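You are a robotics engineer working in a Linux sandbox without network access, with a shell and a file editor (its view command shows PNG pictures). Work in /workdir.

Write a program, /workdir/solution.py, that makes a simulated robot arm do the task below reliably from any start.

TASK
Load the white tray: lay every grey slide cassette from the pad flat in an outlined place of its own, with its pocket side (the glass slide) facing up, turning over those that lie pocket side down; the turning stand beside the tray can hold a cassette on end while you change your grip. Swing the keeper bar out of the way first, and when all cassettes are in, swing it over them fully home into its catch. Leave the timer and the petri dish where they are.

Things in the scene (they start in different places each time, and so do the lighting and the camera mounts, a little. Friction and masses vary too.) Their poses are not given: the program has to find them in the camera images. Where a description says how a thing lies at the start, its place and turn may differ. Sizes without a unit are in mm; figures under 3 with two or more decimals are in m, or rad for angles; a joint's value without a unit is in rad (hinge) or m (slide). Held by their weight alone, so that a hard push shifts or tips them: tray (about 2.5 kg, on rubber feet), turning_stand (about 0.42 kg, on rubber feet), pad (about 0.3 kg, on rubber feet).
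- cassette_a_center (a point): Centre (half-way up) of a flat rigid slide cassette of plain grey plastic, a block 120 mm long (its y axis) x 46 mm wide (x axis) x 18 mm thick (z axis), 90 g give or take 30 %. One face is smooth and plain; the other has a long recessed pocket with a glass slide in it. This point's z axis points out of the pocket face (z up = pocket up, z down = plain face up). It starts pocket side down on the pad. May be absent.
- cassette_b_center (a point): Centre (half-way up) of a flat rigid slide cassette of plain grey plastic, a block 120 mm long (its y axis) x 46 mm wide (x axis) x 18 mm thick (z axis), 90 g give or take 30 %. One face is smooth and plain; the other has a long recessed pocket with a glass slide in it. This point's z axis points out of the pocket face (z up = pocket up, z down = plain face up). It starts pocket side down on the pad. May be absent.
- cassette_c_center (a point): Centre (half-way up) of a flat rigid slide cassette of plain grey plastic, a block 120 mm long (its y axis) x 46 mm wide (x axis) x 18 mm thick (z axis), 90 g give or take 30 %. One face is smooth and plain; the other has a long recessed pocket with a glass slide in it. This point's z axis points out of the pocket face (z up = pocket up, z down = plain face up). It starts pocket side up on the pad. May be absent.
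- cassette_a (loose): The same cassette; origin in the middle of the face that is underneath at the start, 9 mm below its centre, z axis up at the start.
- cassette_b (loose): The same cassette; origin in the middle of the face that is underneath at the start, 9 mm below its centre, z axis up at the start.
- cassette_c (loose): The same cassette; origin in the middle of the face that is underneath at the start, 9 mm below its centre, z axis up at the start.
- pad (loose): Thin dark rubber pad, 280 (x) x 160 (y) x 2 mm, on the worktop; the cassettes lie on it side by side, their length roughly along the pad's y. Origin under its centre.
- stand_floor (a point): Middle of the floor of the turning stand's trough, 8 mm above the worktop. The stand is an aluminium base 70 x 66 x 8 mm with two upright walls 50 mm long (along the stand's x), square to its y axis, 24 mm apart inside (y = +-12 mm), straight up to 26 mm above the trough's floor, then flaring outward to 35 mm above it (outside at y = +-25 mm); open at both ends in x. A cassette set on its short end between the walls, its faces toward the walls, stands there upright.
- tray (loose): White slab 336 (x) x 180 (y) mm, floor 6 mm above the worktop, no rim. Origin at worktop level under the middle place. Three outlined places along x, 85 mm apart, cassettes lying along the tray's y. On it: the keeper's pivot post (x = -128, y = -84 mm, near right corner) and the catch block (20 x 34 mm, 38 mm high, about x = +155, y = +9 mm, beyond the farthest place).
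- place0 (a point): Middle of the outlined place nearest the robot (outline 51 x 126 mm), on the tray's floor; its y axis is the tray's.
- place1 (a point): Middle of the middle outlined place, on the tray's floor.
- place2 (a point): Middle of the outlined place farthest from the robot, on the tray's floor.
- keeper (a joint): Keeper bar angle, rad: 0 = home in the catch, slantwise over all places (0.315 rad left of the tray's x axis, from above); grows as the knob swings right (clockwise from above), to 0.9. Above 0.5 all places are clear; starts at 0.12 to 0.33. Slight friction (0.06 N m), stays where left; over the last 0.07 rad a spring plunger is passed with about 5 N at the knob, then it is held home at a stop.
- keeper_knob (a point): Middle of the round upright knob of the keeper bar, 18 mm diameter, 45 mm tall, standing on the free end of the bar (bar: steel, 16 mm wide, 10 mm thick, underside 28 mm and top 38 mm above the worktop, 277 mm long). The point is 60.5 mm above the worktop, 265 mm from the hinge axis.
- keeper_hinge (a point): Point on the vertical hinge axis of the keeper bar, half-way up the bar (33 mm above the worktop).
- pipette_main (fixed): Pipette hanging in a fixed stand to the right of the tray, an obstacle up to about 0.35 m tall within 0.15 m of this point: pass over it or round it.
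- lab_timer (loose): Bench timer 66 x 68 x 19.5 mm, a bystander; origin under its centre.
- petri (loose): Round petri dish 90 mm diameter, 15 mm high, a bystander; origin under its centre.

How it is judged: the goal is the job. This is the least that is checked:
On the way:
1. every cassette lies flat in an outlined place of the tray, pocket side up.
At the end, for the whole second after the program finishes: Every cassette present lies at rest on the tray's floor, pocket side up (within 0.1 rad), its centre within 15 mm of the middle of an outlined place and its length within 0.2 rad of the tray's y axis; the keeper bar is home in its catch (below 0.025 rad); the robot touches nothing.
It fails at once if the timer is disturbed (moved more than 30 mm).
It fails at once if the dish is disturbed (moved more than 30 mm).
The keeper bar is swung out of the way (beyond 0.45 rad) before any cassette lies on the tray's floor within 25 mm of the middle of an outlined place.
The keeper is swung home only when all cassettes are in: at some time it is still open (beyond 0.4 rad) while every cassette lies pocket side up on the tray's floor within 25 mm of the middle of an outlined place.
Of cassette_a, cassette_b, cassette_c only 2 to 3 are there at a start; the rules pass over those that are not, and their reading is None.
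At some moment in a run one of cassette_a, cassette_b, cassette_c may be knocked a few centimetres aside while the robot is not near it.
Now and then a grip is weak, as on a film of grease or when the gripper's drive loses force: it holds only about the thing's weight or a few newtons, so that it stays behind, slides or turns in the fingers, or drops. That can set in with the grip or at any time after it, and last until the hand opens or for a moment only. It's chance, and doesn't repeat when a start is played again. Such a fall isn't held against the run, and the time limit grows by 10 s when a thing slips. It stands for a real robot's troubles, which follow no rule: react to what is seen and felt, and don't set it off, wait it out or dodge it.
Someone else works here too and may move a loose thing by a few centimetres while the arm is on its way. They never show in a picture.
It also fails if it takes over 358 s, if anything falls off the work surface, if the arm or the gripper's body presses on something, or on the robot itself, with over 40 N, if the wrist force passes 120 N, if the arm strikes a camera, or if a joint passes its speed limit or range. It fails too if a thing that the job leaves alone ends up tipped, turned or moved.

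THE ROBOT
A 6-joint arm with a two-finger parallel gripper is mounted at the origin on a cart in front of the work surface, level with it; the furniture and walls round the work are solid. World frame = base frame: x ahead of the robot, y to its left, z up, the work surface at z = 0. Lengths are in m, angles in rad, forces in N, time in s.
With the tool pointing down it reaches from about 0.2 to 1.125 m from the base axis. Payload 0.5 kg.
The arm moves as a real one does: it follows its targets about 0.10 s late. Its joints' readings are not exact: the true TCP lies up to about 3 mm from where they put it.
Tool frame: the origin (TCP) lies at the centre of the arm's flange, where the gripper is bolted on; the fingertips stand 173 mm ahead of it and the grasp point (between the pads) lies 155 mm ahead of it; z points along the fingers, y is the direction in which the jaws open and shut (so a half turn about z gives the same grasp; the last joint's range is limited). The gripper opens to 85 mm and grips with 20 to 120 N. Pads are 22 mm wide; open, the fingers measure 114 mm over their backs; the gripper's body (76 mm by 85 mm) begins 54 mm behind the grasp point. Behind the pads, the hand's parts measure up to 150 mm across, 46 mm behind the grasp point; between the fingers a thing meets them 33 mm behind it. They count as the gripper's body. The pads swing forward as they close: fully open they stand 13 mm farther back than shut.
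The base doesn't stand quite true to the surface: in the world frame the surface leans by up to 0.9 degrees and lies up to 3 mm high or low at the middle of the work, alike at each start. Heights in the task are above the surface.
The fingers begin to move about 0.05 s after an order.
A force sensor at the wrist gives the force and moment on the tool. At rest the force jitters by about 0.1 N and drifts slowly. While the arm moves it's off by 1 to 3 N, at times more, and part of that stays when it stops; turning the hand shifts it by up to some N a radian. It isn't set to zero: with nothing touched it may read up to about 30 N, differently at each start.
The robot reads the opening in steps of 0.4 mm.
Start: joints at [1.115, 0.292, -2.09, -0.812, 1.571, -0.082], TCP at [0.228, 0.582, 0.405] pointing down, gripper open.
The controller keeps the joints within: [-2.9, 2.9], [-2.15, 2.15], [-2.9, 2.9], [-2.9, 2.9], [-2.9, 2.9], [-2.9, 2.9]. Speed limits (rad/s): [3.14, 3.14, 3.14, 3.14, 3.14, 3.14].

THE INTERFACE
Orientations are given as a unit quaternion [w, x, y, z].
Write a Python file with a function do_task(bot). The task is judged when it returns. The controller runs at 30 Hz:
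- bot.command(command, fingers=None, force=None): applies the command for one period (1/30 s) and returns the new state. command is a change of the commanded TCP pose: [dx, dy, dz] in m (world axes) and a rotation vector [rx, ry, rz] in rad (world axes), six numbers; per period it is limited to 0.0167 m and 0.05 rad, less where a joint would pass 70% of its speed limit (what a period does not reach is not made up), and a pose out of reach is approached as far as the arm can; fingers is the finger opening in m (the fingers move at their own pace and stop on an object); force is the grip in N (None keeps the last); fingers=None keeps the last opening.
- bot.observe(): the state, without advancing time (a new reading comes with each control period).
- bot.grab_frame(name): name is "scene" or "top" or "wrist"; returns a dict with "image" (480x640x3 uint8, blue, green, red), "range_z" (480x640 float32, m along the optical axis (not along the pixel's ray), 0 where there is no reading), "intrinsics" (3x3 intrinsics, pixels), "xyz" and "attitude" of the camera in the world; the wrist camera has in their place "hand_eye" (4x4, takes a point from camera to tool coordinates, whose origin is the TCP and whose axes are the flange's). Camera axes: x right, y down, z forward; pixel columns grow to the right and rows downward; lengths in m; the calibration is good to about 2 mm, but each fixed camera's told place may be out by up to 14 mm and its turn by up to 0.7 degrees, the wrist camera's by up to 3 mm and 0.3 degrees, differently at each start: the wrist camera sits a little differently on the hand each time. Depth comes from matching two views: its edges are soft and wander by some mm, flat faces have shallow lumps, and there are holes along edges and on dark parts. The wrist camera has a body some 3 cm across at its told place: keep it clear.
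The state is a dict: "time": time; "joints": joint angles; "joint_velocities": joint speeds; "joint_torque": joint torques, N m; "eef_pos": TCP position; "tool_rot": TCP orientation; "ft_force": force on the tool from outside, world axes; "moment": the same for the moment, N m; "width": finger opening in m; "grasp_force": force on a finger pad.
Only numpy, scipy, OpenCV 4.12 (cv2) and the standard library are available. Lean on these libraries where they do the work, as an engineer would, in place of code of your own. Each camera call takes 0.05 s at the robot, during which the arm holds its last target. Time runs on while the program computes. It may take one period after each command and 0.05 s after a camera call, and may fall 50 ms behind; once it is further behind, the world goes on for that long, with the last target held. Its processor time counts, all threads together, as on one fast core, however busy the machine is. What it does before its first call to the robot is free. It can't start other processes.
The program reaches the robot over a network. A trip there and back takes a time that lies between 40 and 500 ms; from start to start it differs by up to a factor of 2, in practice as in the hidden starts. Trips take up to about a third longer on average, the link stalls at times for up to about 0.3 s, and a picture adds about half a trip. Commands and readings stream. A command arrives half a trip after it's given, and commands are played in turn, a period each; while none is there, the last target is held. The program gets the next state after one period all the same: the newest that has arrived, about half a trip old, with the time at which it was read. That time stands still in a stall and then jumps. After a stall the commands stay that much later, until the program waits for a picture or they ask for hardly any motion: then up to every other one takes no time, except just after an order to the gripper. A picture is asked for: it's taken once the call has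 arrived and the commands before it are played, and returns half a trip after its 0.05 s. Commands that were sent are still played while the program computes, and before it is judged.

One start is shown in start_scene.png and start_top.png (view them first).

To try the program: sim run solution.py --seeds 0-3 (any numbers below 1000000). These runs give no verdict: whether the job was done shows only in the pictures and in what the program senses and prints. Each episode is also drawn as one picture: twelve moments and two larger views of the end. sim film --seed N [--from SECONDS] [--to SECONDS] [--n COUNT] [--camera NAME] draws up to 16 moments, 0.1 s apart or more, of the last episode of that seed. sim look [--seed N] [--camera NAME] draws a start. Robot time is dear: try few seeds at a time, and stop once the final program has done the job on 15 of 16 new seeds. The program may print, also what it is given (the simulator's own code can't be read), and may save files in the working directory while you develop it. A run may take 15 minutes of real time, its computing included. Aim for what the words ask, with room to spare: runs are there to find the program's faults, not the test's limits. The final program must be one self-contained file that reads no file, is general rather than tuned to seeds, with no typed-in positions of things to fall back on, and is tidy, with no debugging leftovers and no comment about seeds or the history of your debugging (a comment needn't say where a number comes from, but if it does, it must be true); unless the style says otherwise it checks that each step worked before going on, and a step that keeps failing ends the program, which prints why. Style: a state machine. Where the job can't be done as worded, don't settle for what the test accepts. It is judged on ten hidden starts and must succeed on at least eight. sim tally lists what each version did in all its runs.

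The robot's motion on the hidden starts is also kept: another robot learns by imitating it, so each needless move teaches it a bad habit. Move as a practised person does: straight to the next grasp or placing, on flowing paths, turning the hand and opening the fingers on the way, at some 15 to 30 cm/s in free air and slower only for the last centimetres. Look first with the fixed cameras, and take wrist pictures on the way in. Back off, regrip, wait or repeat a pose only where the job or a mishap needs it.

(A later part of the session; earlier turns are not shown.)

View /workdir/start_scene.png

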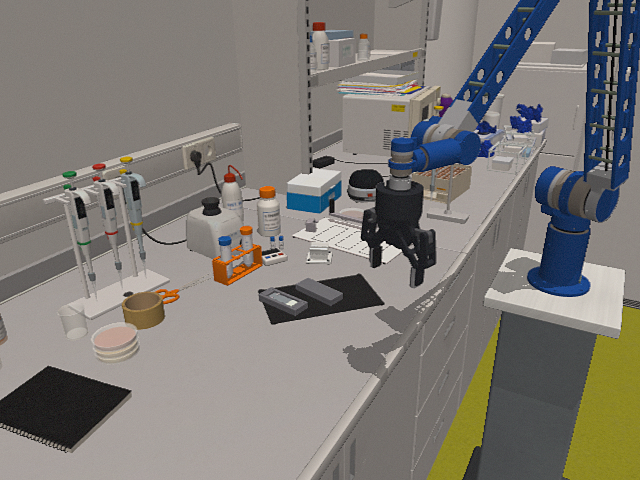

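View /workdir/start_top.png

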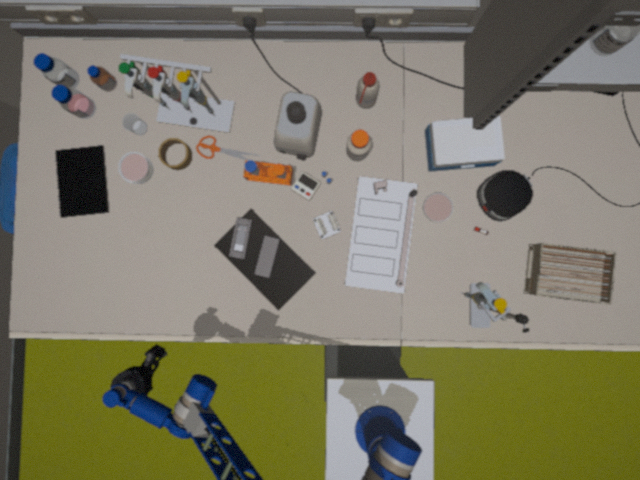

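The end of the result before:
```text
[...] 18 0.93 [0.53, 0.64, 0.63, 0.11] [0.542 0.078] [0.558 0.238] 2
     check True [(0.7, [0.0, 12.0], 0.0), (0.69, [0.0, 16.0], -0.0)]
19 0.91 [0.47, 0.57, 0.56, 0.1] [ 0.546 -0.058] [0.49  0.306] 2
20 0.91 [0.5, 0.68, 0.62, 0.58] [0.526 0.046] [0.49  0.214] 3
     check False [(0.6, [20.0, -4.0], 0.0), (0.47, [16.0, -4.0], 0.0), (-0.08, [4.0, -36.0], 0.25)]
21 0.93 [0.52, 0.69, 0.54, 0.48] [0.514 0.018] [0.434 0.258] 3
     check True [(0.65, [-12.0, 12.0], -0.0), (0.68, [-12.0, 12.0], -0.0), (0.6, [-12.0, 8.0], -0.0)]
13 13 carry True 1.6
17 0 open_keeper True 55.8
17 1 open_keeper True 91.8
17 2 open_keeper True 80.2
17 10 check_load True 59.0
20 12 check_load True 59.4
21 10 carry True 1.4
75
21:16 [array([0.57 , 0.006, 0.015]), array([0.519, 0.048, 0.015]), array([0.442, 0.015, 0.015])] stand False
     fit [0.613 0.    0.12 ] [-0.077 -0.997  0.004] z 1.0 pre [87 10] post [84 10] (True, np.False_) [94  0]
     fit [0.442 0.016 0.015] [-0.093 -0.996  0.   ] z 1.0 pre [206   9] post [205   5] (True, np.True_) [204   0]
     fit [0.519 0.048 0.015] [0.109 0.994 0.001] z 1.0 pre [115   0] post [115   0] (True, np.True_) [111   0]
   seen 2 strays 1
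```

```bash
cd /workdir && wc -l solution.py && sed -n 1,760p solution.py
```

```bash
cd /workdir && sed -n 761,1500p solution.py | head -c 29000
```

```text
1577 solution.py
"""Load slide cassettes into the tray, pocket side up, and close the keeper bar over them.

The top camera gives a first map. Every approach pauses once for a wrist picture, in which the
known shapes are fitted to the depth image. A cassette that lies pocket side down is gripped near
one end with the hand leaning, stood in the turning stand, gripped from its other face, laid down.

Poses are 4x4 matrices in the bench frame (the world frame levelled to the measured worktop).
A hand pose has the tool's axes and its origin at the pinch point, near the fingertips.
"""
import itertools
from collections import Counter, namedtuple
from contextlib import contextmanager
from dataclasses import dataclass

import cv2
import numpy as np
from scipy.optimize import least_squares, linear_sum_assignment
from scipy.spatial.transform import Rotation

cv2.setNumThreads(1)

RATE = 30
PINCH = 0.160                   # flange to pinch point
FINGERTIP = 0.173               # flange to fingertips, jaws shut
PAD_LENGTH = 0.0375
START_TCP = (0.228, 0.582, 0.405)
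FREE_SPEED, NEAR_SPEED, TOUCH_SPEED = 0.28, 0.10, 0.04
TURN_SPEED, JOINT_SPEED = 1.25, 1.5
BUMP_FORCE, DRAG_FORCE = 15.0, 7.0
CASSETTE_GRIP, KNOB_GRIP = 45.0, 20.0
ARM_RADIUS = 0.045              # of wrist and forearm, with a margin
MAX_LEAN = np.radians(66)
JOINT_LOW = np.array([-2.8, -2.05, -2.8, -2.8, 0.3, -2.8])
JOINT_HIGH = np.array([2.8, 2.05, 2.8, 2.8, 2.8, 2.8])

HALF = np.array([0.023, 0.060, 0.009])          # half sizes of a cassette
TRAY_MIDDLE, TRAY_HALF, TRAY_FLOOR = np.array([0.010, -0.014]), np.array([0.168, 0.090]), 0.006
PLACES, OUTLINE_HALF = (-0.085, 0.0, 0.085), np.array([0.0255, 0.063])
HINGE, HOME_YAW = (-0.128, -0.084), 0.315
KNOB_ARM, KNOB_WIDTH, KNOB_OPENING, BAR_TOP = 0.265, 0.018, 0.045, 0.038
KEEPER_OPEN, KEEPER_CLEAR, KEEPER_LATCH, KEEPER_HOME = 0.58, 0.52, 0.09, 0.015
STAND_FLOOR, STAND_DEPTH = 0.008, 0.035


class Mishap(Exception):
    """A step did not work; `resume` is the state to go on with."""

    def __init__(self, why, resume="decide"):
        super().__init__(why)
        self.resume = resume


class Bump(Exception):
    """The hand ran into something."""


class Dropped(Exception):
    """The jaws closed on nothing while they should have been holding."""


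# ---------------------------------------------------------------- geometry

def pose(rotation=None, position=(0, 0, 0)):
    T = np.eye(4)
    if rotation is not None:
        T[:3, :3] = rotation
    T[:3, 3] = position
    return T


def shift(x=0.0, y=0.0, z=0.0):
    return pose(None, (x, y, z))


def planar(x, y, yaw, z=0.0):
    c, s = np.cos(yaw), np.sin(yaw)
    return pose([[c, -s, 0], [s, c, 0], [0, 0, 1]], (x, y, z))


def twist(six):
    return pose(Rotation.from_rotvec(six[3:]).as_matrix(), six[:3])


def quaternion_pose(quaternion, position):
    return pose(Rotation.from_quat(quaternion, scalar_first=True).as_matrix(), position)


inv = np.linalg.inv
FLIP = np.diag([1.0, -1.0, -1.0, 1.0])          # half a turn about x


def apply(T, points):
    return points @ T[:3, :3].T + T[:3, 3]


def yaw_of(T):
    return np.arctan2(T[1, 0], T[0, 0])


def wrap(angle):
    return (angle + np.pi) % (2 * np.pi) - np.pi


def distance(A, B):
    return np.linalg.norm(A[:3, 3] - B[:3, 3])


def angle_between(A, B):
    return np.arccos(np.clip((np.sum(A[:3, :3] * B[:3, :3]) - 1) / 2, -1, 1))


def lattice(*axes):
    return np.array(list(itertools.product(*axes)), float)


def hand_coordinates(T):
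    """(x, y, z, yaw, lean, roll), the yaw counted so that the last joint never wraps round."""
    angles = Rotation.from_matrix((T @ FLIP)[..., :3, :3]).as_euler("ZYX")
    bearing = np.arctan2(T[..., 1, 3], T[..., 0, 3])
    angles[..., 0] = bearing + wrap(angles[..., 0] - bearing)
    return np.concatenate([T[..., :3, 3], angles], -1)


def hand_poses(coordinates):
    coordinates = np.asarray(coordinates, float)
    T = np.zeros(coordinates.shape[:-1] + (4, 4))
    T[..., :3, :3] = Rotation.from_euler("ZYX", coordinates[..., 3:]).as_matrix()
    T[..., :3, 3], T[..., 3, 3] = coordinates[..., :3], 1
    return T @ FLIP


Box = namedtuple("Box", "pose half")


def box_distance(points, boxes):
    """Signed distance from each point to the nearest of the boxes."""
    nearest = np.full(points.shape[:-1], np.inf)
    for T, half in boxes:
        q = np.abs((points - T[:3, 3]) @ T[:3, :3]) - half
        out = np.maximum(q, 0)
        inside = np.minimum(np.maximum(np.maximum(q[..., 0], q[..., 1]), q[..., 2]), 0)
        nearest = np.minimum(nearest, np.sqrt(np.einsum("...i,...i", out, out)) + inside)
    return nearest


def moved(T, boxes):
    return [Box(T @ box.pose, box.half) for box in boxes]


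# ---------------------------------------------------------------- shapes

def slab(half_x, half_y, top, middle=(0, 0)):
    """A plate on the worktop; it reaches as far below, so that its underside attracts no fit."""
    return Box(shift(*middle), np.array([half_x, half_y, top]))


TRAY_SLAB = [slab(*TRAY_HALF, TRAY_FLOOR, TRAY_MIDDLE)]
TRAY_FITTINGS = [Box(planar(0.148, 0.007, HOME_YAW, 0.019), np.array([0.019, 0.019, 0.019])),
                 Box(shift(*HINGE, 0.022), np.array([0.011, 0.011, 0.022]))]
KEEPER = [Box(shift(0.1385, 0, 0.033), np.array([0.1385, 0.008, 0.005])),
          Box(shift(KNOB_ARM, 0, 0.0605), np.array([0.009, 0.009, 0.0225]))]
STAND = [slab(0.035, 0.033, STAND_FLOOR)] + [
    box for side in (-1, 1) for box in (
        Box(shift(0, side * 0.016, 0.019), np.array([0.025, 0.004, 0.015])),
        Box(twist([0, side * 0.0182, 0.037, -side * 0.66, 0, 0]), np.array([0.025, 0.0033, 0.006])))]
CASSETTE_POINTS = lattice((-1, 0, 1), np.linspace(-1, 1, 9), (-1, 0, 1)) * HALF


def skin(boxes):
    """Evenly spread points on the outer faces of a shape, with their normals."""
    points, normals = [], []
    for (T, half), axis, side in itertools.product(boxes, range(3), (-1, 1)):
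        ticks = [np.linspace(0.0025 - h, h - 0.0025, round(h / 0.003)) for h in half]
        ticks[axis] = [side * half[axis]]
        points.append(apply(T, lattice(*ticks)))
        normals.append(np.tile(side * T[:3, axis], (len(points[-1]), 1)))
    points, normals = np.vstack(points), np.vstack(normals)
    outside = box_distance(points + 0.002 * normals, boxes) > 0.001
    return points[outside], normals[outside]


SKIN, SKIN_NORMALS = skin([Box(np.eye(4), HALF)])
STAND_SKIN, STAND_NORMALS = skin(STAND)
RING = np.vstack([lattice((-0.028, 0.028), np.linspace(-0.055, 0.055, 14), (-HALF[2], HALF[2])),
                  lattice(np.linspace(-0.018, 0.018, 6), (-0.066, 0.066), (-HALF[2], HALF[2]))])


def over_pocket(points):
    return (np.abs(points[:, 0]) < 0.017) & (np.abs(points[:, 1]) < 0.048)


def fingertip(opening):
    """How far the fingertips stand ahead of the pinch point; the pads swing on 57 mm links."""
    return FINGERTIP - PINCH - 0.057 + np.sqrt(0.057 ** 2 - (opening / 2 - 0.0065) ** 2)


def hand_spheres(opening):
    """The hand as rows of (x, y, z, radius) in its own frame."""
    jaw, tip = opening / 2, fingertip(opening)
    half = np.vstack([
        lattice(np.linspace(-0.011, 0.011, 4), jaw + np.array([0, 0.007, 0.014]),
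                tip - np.array([0, 0.008, 0.018, 0.032]), [0]),
        [[0, jaw + 0.012, tip - 0.048, 0.013], [0, jaw + 0.022, tip - 0.058, 0.014],
         [0, jaw + 0.022, tip - 0.078, 0.016], [0, 0.012, -0.054, 0.016]],
        lattice((-0.034, 0.034), (0.012, 0.036), [-0.063], [0.005])])
    body_and_camera = [[0, 0, -0.100, 0.044], [0, 0, -0.140, 0.044], [0.074, 0.005, -0.129, 0.024]]
    return np.vstack([half, half * [1, -1, 1, 1], body_and_camera])


def solve_arm(hands):
    """Joint angles (NaN out of reach) and centres of spheres along wrist and forearm, per hand pose.

    The link lengths were fitted to the robot's own joint and TCP readings.
    """
    shoulder, offset, upper, fore, link, flange = 0.2419, 0.0511, 0.5574, 0.4589, 0.1466, 0.0381
    x, z = hands[:, :3, 0], hands[:, :3, 2]
    outer = hands[:, :3, 3] - (PINCH + flange) * z
    with np.errstate(invalid="ignore", divide="ignore"):
        q1 = np.arctan2(outer[:, 1], outer[:, 0]) - np.arcsin(offset / np.hypot(*outer[:, :2].T))
        ahead = np.c_[np.cos(q1), np.sin(q1), 0 * q1]
        left = np.c_[-np.sin(q1), np.cos(q1), 0 * q1]
        q5 = np.arccos(-np.sum(z * left, 1))
        along = np.cross(z, left) / np.sin(q5)[:, None]
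        q6 = np.arctan2(np.sum(x * np.cross(z, along), 1), np.sum(x * along, 1))
        inner = outer - link * along
        r, h = np.sum(inner * ahead, 1), inner[:, 2] - shoulder
        q3 = -np.arccos((r * r + h * h - upper ** 2 - fore ** 2) / (2 * upper * fore))
        q2 = np.arctan2(r, h) + np.arctan2(fore * np.sin(q3), upper + fore * np.cos(q3))
        q4 = np.arctan2(-along[:, 2], np.sum(along * ahead, 1)) + np.pi / 2 - q2 + q3
    to_elbow = -np.sin(q2 - q3)[:, None] * ahead - np.cos(q2 - q3)[:, None] * [0, 0, 1]
    spheres = [outer, (outer + inner) / 2, inner, inner - 0.03 * left, inner - 0.06 * left]
    spheres += [inner - 0.04 * left + length * to_elbow for length in np.arange(0.05, 0.36, 0.04)]
    return np.c_[q1, q2, q3, q4, q5, q6], np.stack(spheres, 1)


def reachable(hands):
    joints = solve_arm(hands)[0]
    return np.all((joints > JOINT_LOW) & (joints < JOINT_HIGH), 1) & (-hands[:, 2, 2] > np.cos(MAX_LEAN))


def travel_times(starts, goals, speeds=FREE_SPEED):
    """Seconds between hand poses, within the speeds set for pinch point, flange, turning and joints."""
    change = hand_coordinates(goals) - hand_coordinates(starts)
    flange = ((goals - starts) @ shift(z=-PINCH))[:, :3, 3]
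    joints = solve_arm(goals)[0] - solve_arm(starts)[0]
    return np.max([np.linalg.norm(change[:, :3], axis=1) / speeds, np.linalg.norm(flange, axis=1) / 0.33,
                   np.linalg.norm(change[:, 3:], axis=1) / TURN_SPEED, np.abs(joints).max(1) / JOINT_SPEED], 0)


# ---------------------------------------------------------------- pictures

class HeightMap:
    """Highest point per cell of a patch of the bench; rows run along x, columns along y."""

    def __init__(self, points, centre, radius, cell):
        self.cell, self.corner = cell, np.asarray(centre[:2]) - radius
        size = int(2 * radius / cell) + 1
        index = self.index(points)
        inside = np.all((index >= 0) & (index < size), 1)
        self.height = np.full((size, size), -1.0, np.float32)
        np.maximum.at(self.height, tuple(index[inside].T), points[inside, 2].astype(np.float32))

    def index(self, points):
        return np.rint((points[..., :2] - self.corner) / self.cell).astype(int)

    def centres(self, z):
        rows, columns = np.indices(self.height.shape)
        return np.dstack([self.corner[0] + rows * self.cell, self.corner[1] + columns * self.cell,
                          np.full(rows.shape, z)])

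    def polygon(self, box, origin, grow=0.0):
        """A box's footprint as fixed-point (1/16 cell) OpenCV vertices, measured from `origin`."""
        corners = apply(box.pose, lattice((-1, 1), (-1, 1), (-1, 1)) * (box.half + grow))
        cells = (corners[:, 1::-1] - origin[::-1]) / self.cell
        return cv2.convexHull(np.rint(cells * 16).astype(np.int32))

    def erase(self, boxes, grow, value):
        for box in boxes:
            cv2.fillConvexPoly(self.height, self.polygon(box, self.corner, grow), value, shift=4)

    def best_match(self, image, template_at, yaws, method=cv2.TM_CCORR):
        best = (-np.inf, None)
        for yaw in yaws:
            template = template_at(yaw)
            _, score, _, (column, row) = cv2.minMaxLoc(cv2.matchTemplate(image, template, method))
            if score > best[0]:
                x, y = self.corner + (np.array([row, column]) + len(template) // 2) * self.cell
                best = (score, planar(x, y, yaw))
        return best

    def find(self, boxes, yaws, ceiling, border):
        """Best (score, pose) of a shape with bare bench round it; 1 is a full and perfect view."""
        known = (self.height > -0.5).astype(np.float32)
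        h = np.clip(self.height, 0, ceiling) / np.float32(ceiling)
        reach = int((np.hypot(*(boxes[0].half + np.abs(boxes[0].pose[:3, 3]))[:2]) + border) / self.cell) + 1
        origin = np.full(2, -reach * self.cell)

        def template_at(yaw):
            shape, weight = np.zeros((2, 2 * reach + 1, 2 * reach + 1), np.float32)
            turned = moved(planar(0, 0, yaw), boxes)
            cv2.fillConvexPoly(weight, self.polygon(turned[0], origin, border), 1.0, shift=4)
            for top, i in sorted((box.pose[2, 3] + box.half[2], i) for i, box in enumerate(turned)):
                cv2.fillConvexPoly(shape, self.polygon(turned[i], origin, -self.cell / 2),
                                   min(top / ceiling, 1.0), shift=4)
            # Correlated with (known h^2, known h, known) this sums shape^2 / 2 - (h - shape)^2.
            return np.dstack([-weight, 2 * shape, -shape ** 2 / 2]) / (np.sum(shape ** 2) / 2)

        return self.best_match(np.dstack([known * h * h, known * h, known]), template_at, yaws)


class Clutter:
    """Distance to everything else on the bench, each thing taken as solid from its top down."""

    LEVELS = np.r_[0.012, 0.024, np.arange(0.04, 0.47, 0.02)].astype(np.float32)
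    MARGIN = 0.008              # for the top camera's error

    def __init__(self, heights):
        self.index = heights.index
        height = cv2.medianBlur(cv2.dilate(heights.height, np.ones((2, 2))), 3)
        self.sideways = heights.cell * np.dstack([
            cv2.distanceTransform((height <= level).astype(np.uint8), cv2.DIST_L2, 5) for level in self.LEVELS[:-1]])

    def distance(self, points):
        index = np.clip(self.index(points), 0, len(self.sideways) - 1)
        above = np.maximum(points[..., 2:] - self.LEVELS[1:], 0)
        return np.hypot(self.sideways[index[..., 0], index[..., 1]], above).min(-1) - self.MARGIN


class View:
    """A colour and depth picture as a point cloud in the bench frame."""

    def __init__(self, frame, camera, step):
        self.depth, self.K, self.camera = frame["range_z"], frame["intrinsics"], camera
        self.nearest_depth = cv2.erode(np.where(self.depth > 0, self.depth, np.float32(9)), np.ones((5, 5)))
        self.grey = cv2.cvtColor(frame["image"], cv2.COLOR_BGR2GRAY)
        self.brightness = self.grey[::step, ::step]
        z = self.depth[::step, ::step]
        v, u = np.indices(z.shape) * step
        self.valid = z > 0
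        self.points = apply(camera, self.unproject(u, v, z))

    def unproject(self, u, v, z):
        K = self.K
        return np.stack([(u - K[0, 2]) / K[0, 0] * z, (v - K[1, 2]) / K[1, 1] * z, z], -1)

    def project(self, points):
        """Pixel column, pixel row and depth of the points, and whether they are in the picture."""
        p = apply(inv(self.camera), points)
        z = np.maximum(p[..., 2], 1e-3)
        u, v = (np.rint(p[..., i] / z * self.K[i, i] + self.K[i, 2]).astype(int) for i in (0, 1))
< truncated lines 352-477 >
... 2] > 0.004]
    stand = trials[np.argmax(np.sum(np.abs(under) < 0.002, 1) - 2 * np.sum(under > 0.004, 1))]
    for band in (0.005, 0.003):
        near = points[(box_distance(apply(inv(stand), points), STAND) < band) & (points[:, 2] > 0.003)]
        if len(near) < 150:
            return None
        stand = fit_on_bench(thin(near, 700), STAND, stand)
    under, least = (skin_depths(view, stand[None], STAND_SKIN, STAND_NORMALS, lenient)[0] for lenient in (False, True))
    z = STAND_SKIN[:, 2]
    confirmed, refuted = (np.abs(under) < 0.003) & (z > 0.004), (least > 0.004) & (z > 0.004)
    walls = STAND_SKIN[confirmed & (z > 0.022)]
    convincing = len(walls) > 20 and np.ptp(walls[:, 0]) > 0.035 and refuted.sum() < 0.12 * confirmed.sum()
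    return stand if convincing else None


def skin_depths(view, poses, points, normals, lenient=False):
    """How far the seen surface lies under a shape's points, per pose; NaN where it can't be seen.

    `lenient` takes the nearest reading round each pixel, which forgives the camera's soft edges.
    """
    turn = poses[:, :3, :3].transpose(0, 2, 1)
    points = points @ turn + poses[:, None, :3, 3]
    rays = view.camera[:3, 3] - points
    standoff = np.sum(rays * (normals @ turn), 2)
    u, v, z, inside = view.project(points)
    measured = (view.nearest_depth if lenient else view.depth)[v, u]
    seen = inside & (view.depth[v, u] > 0) & (standoff > 0.2 * np.linalg.norm(rays, axis=2))
    return np.where(seen, (measured - z) / z * standoff, np.nan)


def support(view, cassettes, lenient=False):
    """Per cassette pose, how many skin points the picture confirms and how many it sees through."""
    under = skin_depths(view, cassettes, SKIN, SKIN_NORMALS, lenient)
    allowed = np.where(over_pocket(SKIN), 0.0075, 0.003)
    return np.sum((under > -0.003) & (under < allowed), 1), np.sum(under >= allowed, 1)


def largest_face(points, normals):
    """The points of the largest flat face in a cluster, and a frame on it (z out of the face)."""
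    sample, sample_normals = thin(points, 600), thin(normals, 600)
    seeds, seed_normals = thin(sample, 40), thin(sample_normals, 40)
    level = np.abs(seed_normals @ sample.T - np.sum(seed_normals * seeds, 1)[:, None]) < 0.005
    votes = level & (seed_normals @ sample_normals.T > 0.94)
    best = np.argmax(votes.sum(1))
    face = sample[votes[best]]
    for _ in range(2):
        centre = face.mean(0)
        axes = np.linalg.eigh((face - centre).T @ (face - centre))[1]
        normal = axes[:, 0] * np.copysign(1, axes[:, 0] @ seed_normals[best])
        flat = (np.abs((sample - centre) @ normal) < 0.004) & (sample_normals @ normal > 0.9)
        face = sample[flat] if flat.sum() > 5 else face
    centre = centre + normal * np.percentile((face - centre) @ normal, 75)
    on_face = np.abs((points - centre) @ normal + 0.001) < 0.0035
    return on_face, pose(np.c_[axes[:, 2], np.cross(normal, axes[:, 2]), normal], centre)


def cassette_guesses(points, face):
    """Cassette poses that lay one of its faces on the patch: centred, or flush with a corner."""
    flat = apply(inv(face), points)[:, :2].astype(np.float32)
    (x, y), size, degrees = cv2.minAreaRect(flat)
    patch = face @ planar(x, y, np.radians(degrees))
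    guesses = []
    for order in itertools.permutations(range(3)):
        axes = np.eye(3)[list(order)]
        axes[:, 0] *= np.linalg.det(axes)
        half = HALF[list(order)]
        slack = half[:2] - np.array(size) / 2
        offsets = [(0.0,) if abs(s) < 0.002 else (-s, s) for s in slack]
        guesses += [patch @ pose(axes, (dx, dy, -half[2])) for dx, dy in itertools.product(*offsets)]
    if min(size) > 2 * HALF[0] + 0.008:
        # Several cassettes that touch: lay one along each straight stretch of the patch's outline.
        for start, end in straight_edges(flat):
            along = np.arctan2(*(end - start)[::-1])
            for corner, sense in ((start, 1), (end, -1)):
                edge = face @ planar(*corner, along, -HALF[2])
                guesses += [edge @ planar(sense * HALF[1], side * HALF[0], np.pi / 2) for side in (-1, 1)]
                guesses += [edge @ shift(sense * HALF[0], side * HALF[1]) for side in (-1, 1)]
    return guesses


def straight_edges(flat, cell=0.002):
    """The ends of the longer straight stretches in the outline of a flat patch of points."""
    corner = flat.min(0) - 4 * cell
    columns, rows = np.rint((flat - corner) / cell).astype(int).T
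    mask = np.zeros((rows.max() + 5, columns.max() + 5), np.uint8)
    mask[rows, columns] = 1
    mask = cv2.morphologyEx(mask, cv2.MORPH_CLOSE, np.ones((3, 3)))
    outline = max(cv2.findContours(mask, cv2.RETR_EXTERNAL, cv2.CHAIN_APPROX_NONE)[0], key=cv2.contourArea)
    vertices = corner + cell * cv2.approxPolyDP(outline, 2.0, True)[:, 0]
    return [(a, b) for a, b in zip(vertices, np.roll(vertices, -1, 0)) if np.linalg.norm(b - a) > 0.035]


def fit_cassette(points, start):
    local = apply(inv(start), points)
    near = np.abs(box_distance(local, [Box(np.eye(4), HALF)])) < 0.005
    local = thin(local[near & ~over_pocket(local)], 600)
    return start @ twist(robust_fit(lambda x: box_distance(local, [Box(twist(x), HALF)]), 6))


def surroundings(view, cassettes):
    """Per cassette pose, at how many points just outside its broad face the surface falls away, and goes on."""
    under = skin_depths(view, cassettes, RING, np.sign(RING) * (0, 0, 1))
    return np.sum(under > 0.006, 1), np.sum(np.abs(under) < 0.003, 1)


def judge_cassette(view, cassette):
    """(could be a cassette, enough of it is in view to tell which way it lies) for a fitted pose."""
    confirmed = np.abs(skin_depths(view, cassette[None], SKIN, SKIN_NORMALS)[0] - 0.001) < 0.004
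    refuted = support(view, cassette[None], lenient=True)[1][0]
    goes_on = surroundings(view, cassette[None])[1][0]
    if confirmed.sum() < 14 or refuted > 1 + 0.06 * confirmed.sum() or goes_on > len(RING) / 4:
        return False, False
    rays = apply(inv(cassette), view.camera[:3, 3]) - SKIN
    facing = np.sum(rays * SKIN_NORMALS, 1) > 0.2 * np.linalg.norm(rays, axis=1)
    long_enough = confirmed.sum() > 40 and np.ptp(SKIN[confirmed, 1]) > 0.06
    return True, long_enough or confirmed.sum() > 0.6 * facing.sum()


def gap_between(cassette, others):
    return box_distance(apply(cassette, CASSETTE_POINTS), [Box(other, HALF) for other in others]).min()


def detect_cassettes(view, candidates, expected):
    """Poses of the cassettes, lying any way up, among the candidate pixels."""
    found, remaining = [], candidates.copy()
    for _ in range(12):
        _, labels, stats, _ = cv2.connectedComponentsWithStats(remaining.astype(np.uint8), connectivity=4)
        areas = stats[1:, cv2.CC_STAT_AREA]
        if len(areas) == 0 or areas.max() < 60:
            break
        cluster = labels == 1 + np.argmax(areas)
        points = view.points[cluster]
        on_face, face = largest_face(points, view.normals[cluster])
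        if on_face.sum() < 30:
            remaining &= ~cluster
            continue
        sample = thin(points[on_face], 60)
        guesses = [T for T in expected if np.mean(box_distance(sample, [Box(T, HALF)]) < 0.003) > 0.3]
        trusted = len(guesses)
        guesses = np.array(guesses + cassette_guesses(points[on_face], face))
        confirmed, refuted = support(view, guesses)
        score = confirmed - 2.0 * refuted + surroundings(view, guesses)[0] * (confirmed > 60)
        score[:trusted] += 4
        score[guesses[:, 2, 3] - np.abs(guesses[:, 2, :3]) @ HALF < -0.005] = 0      # sunk into the worktop
        free = (i for i in np.argsort(-score) if score[i] > 10 and gap_between(guesses[i], found) > -0.008)
        chosen = next(free, None)
        if chosen is not None:
            cassette = fit_cassette(view.points[remaining], guesses[chosen])
            plausible, certain = judge_cassette(view, cassette)
            if certain or (plausible and chosen < trusted and confirmed[chosen] > 30):
                found.append(cassette)
            if plausible:
                remaining[remaining] = box_distance(view.points[remaining], [Box(cassette, HALF)]) > 0.004
                continue
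        remaining[cluster] = ~on_face
    # Cassettes that touch draw each other's fits; fit them again without the seam.
    points = view.points[candidates]
    for i, cassette in enumerate(found):
        others = found[:i] + found[i + 1:]
        if gap_between(cassette, others) < 0.003:
            found[i] = fit_cassette(points[box_distance(points, [Box(T, HALF) for T in others]) > 0.008], cassette)
    return found


def pocket_side(view, cassette):
    """+1 or -1 for the side of the pose's z axis that the pocket is on; 0 if the picture can't tell."""
    eye = apply(inv(cassette), view.camera[:3, 3])
    side = np.sign(eye[2])
    if abs(eye[2]) - HALF[2] < 0.33 * np.linalg.norm(eye):
        return 0
    middle = lattice(np.linspace(-0.008, 0.008, 5), np.linspace(-0.034, 0.034, 16), [side * HALF[2]])
    under = skin_depths(view, cassette[None], middle, np.array([[0, 0, side]]))[0]
    under = under[np.abs(under) < 0.008]
    if len(under) < 25:
        return 0
    return side if np.median(under) > 0.0014 else -side


# ---------------------------------------------------------------- what is where

@dataclass(eq=False)
class Cassette:
    pose: np.ndarray            # centre; z out of the pocket if face_known
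    face_known: bool = True
    lost: bool = False


class Scene:
    """The program's belief about the bench, first taken from the top camera."""

    def __init__(self, frame, hand):
        view = top_view(frame)
        points = view.points[view.valid & (view.points[..., 0] > 0.2) & (view.points[..., 2] < 0.45)]
        robot = (points[:, 2] > hand[2, 3] - 0.1) & (np.linalg.norm(points[:, :2] - hand[:2, 3], axis=1) < 0.2)
        points = points[~robot]
        everything = HeightMap(points, (0.6, 0.0), 0.75, 0.004)
        self.tray = self.survey_tray(view, everything)
        self.keeper = measure_keeper(points, self.tray, 0.014)
        if self.keeper is None:
            raise Mishap("the top camera shows no keeper bar", "survey")
        self.stand = self.survey_stand(points)
        self.cassettes = self.survey_cassettes(view, points)
        everything.erase(moved(self.tray, TRAY_SLAB) + self.obstacles(), 0.016, 0.0)
        self.clutter = Clutter(everything)
        self.strays = np.empty((0, 3))      # points of the last picture that belong to nothing known
        self.rough = {*self.cassettes, "stand"}     # so far seen by the top camera only

    def survey_tray(self, view, grid):
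        grey = view.grey_at(grid.centres(TRAY_FLOOR))
        lines = cv2.morphologyEx(grey, cv2.MORPH_BLACKHAT, np.ones((3, 3)))
        lines = cv2.GaussianBlur(np.minimum(lines, 30), (0, 0), 0.8)
        reach = int(0.14 / grid.cell)

        def outlines(yaw):
            template = np.zeros((2 * reach + 1, 2 * reach + 1), np.uint8)
            for x in PLACES:
                place = Box(planar(0, 0, yaw) @ shift(x), np.r_[OUTLINE_HALF, 0])
                corners = grid.polygon(place, np.full(2, -reach * grid.cell))
                cv2.polylines(template, [corners], True, 255, 1, cv2.LINE_AA, 4)
            return cv2.GaussianBlur(template.astype(np.float32), (0, 0), 0.8)

        _, tray = grid.best_match(lines, outlines, np.arange(-15, 16) * 0.07, cv2.TM_CCOEFF)
        score, tray = grid.best_match(lines, outlines, yaw_of(tray) + np.arange(-3, 4) * 0.015, cv2.TM_CCOEFF)
        if score <= 0:
            raise Mishap("the top camera shows no tray", "survey")
        return tray

    def survey_stand(self, points):
        """The best match to the stand's shape that has a trough between two walls."""
        heights = HeightMap(points, self.tray[:2, 3], 0.56, 0.004)
        heights.erase(moved(self.tray, TRAY_SLAB), 0.005, -1.0)
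        for _ in range(4):
            score, stand = heights.find(STAND, np.arange(-12, 12) * np.pi / 24, 0.06, 0.004)
            local = apply(inv(stand), points)
            right, trough, left = (np.median(np.r_[local[(np.abs(local[:, :2] - (0, y)) < (0.018, 0.005)).all(1), 2], 0])
                                   for y in (-0.018, 0, 0.018))
            if score > 0.15 and min(left, right) > max(trough + 0.006, 0.022):
                return stand
            heights.erase(moved(stand, STAND[:1]), 0.0, 0.0)
        raise Mishap("the top camera shows no turning stand", "survey")

    def survey_cassettes(self, view, points):
        """Cassette-sized blocks with the dark pad round them; the slide makes a pocket side bright."""
        heights = HeightMap(points, self.stand[:2, 3], 0.44, 0.004)
        grey = view.grey_at(heights.centres(0.0))
        dark = (grey < 0.4 * np.median(grey)) & (np.abs(heights.height) < 0.01)
        pad = cv2.morphologyEx(dark.astype(np.uint8), cv2.MORPH_OPEN, np.ones((3, 3)))
        heights.height[cv2.dilate(pad, np.ones((31, 31))) == 0] = -1
        block = [slab(HALF[0], HALF[1], 0.02)]
        cassettes = []
        while len(cassettes) < 3:
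            score, spot = heights.find(block, np.arange(24) * np.pi / 24, 0.04, 0.008)
            if score < 0.4:
                break
            heights.erase(moved(spot, block), 0.004, 0.0)
            face = lattice(np.linspace(-0.012, 0.012, 7), np.linspace(-0.045, 0.045, 25), [0.02])
            plastic, brightest = np.percentile(view.grey_at(apply(spot, face)), [25, 95])
            centre = spot @ shift(z=0.002 + HALF[2])
            cassettes.append(Cassette(centre if brightest > 1.2 * plastic else centre @ FLIP))
        if len(cassettes) < 2:
            raise Mishap("the top camera shows fewer than two cassettes", "survey")
        return cassettes

    def cassettes_unmoved(self, frame):
        """True if the top camera shows the loaded cassettes as they were left, but for its own error."""
        view = top_view(frame)
        points = view.points[view.valid & (view.points[..., 2] < 0.06)] - (0, 0, TRAY_FLOOR)
        points = points[beyond_tray(points, self.tray) < 0.1]
        offsets = []
        for cassette in self.cassettes:
            yaw = yaw_of(cassette.pose)
            heights = HeightMap(points, cassette.pose[:2, 3], 0.124, 0.004)
            score, spot = heights.find([slab(*HALF[:2], 2 * HALF[2])], yaw + np.array([0, -0.25, 0.25]), 0.03, 0.008)
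            if score < 0.4 or abs(wrap(yaw_of(spot) - yaw)) > 0.1:
                return False
            offsets.append((spot - cassette.pose)[:2, 3])
        return np.ptp(offsets, axis=0).max() < 0.011

    def keeper_frame(self, angle):
        return self.tray @ planar(*HINGE, HOME_YAW - angle)

    def fixtures(self):
        return moved(self.tray, TRAY_FITTINGS) + moved(self.keeper_frame(self.keeper), KEEPER) + moved(self.stand, STAND)

    def cassette_boxes(self, without=None):
```

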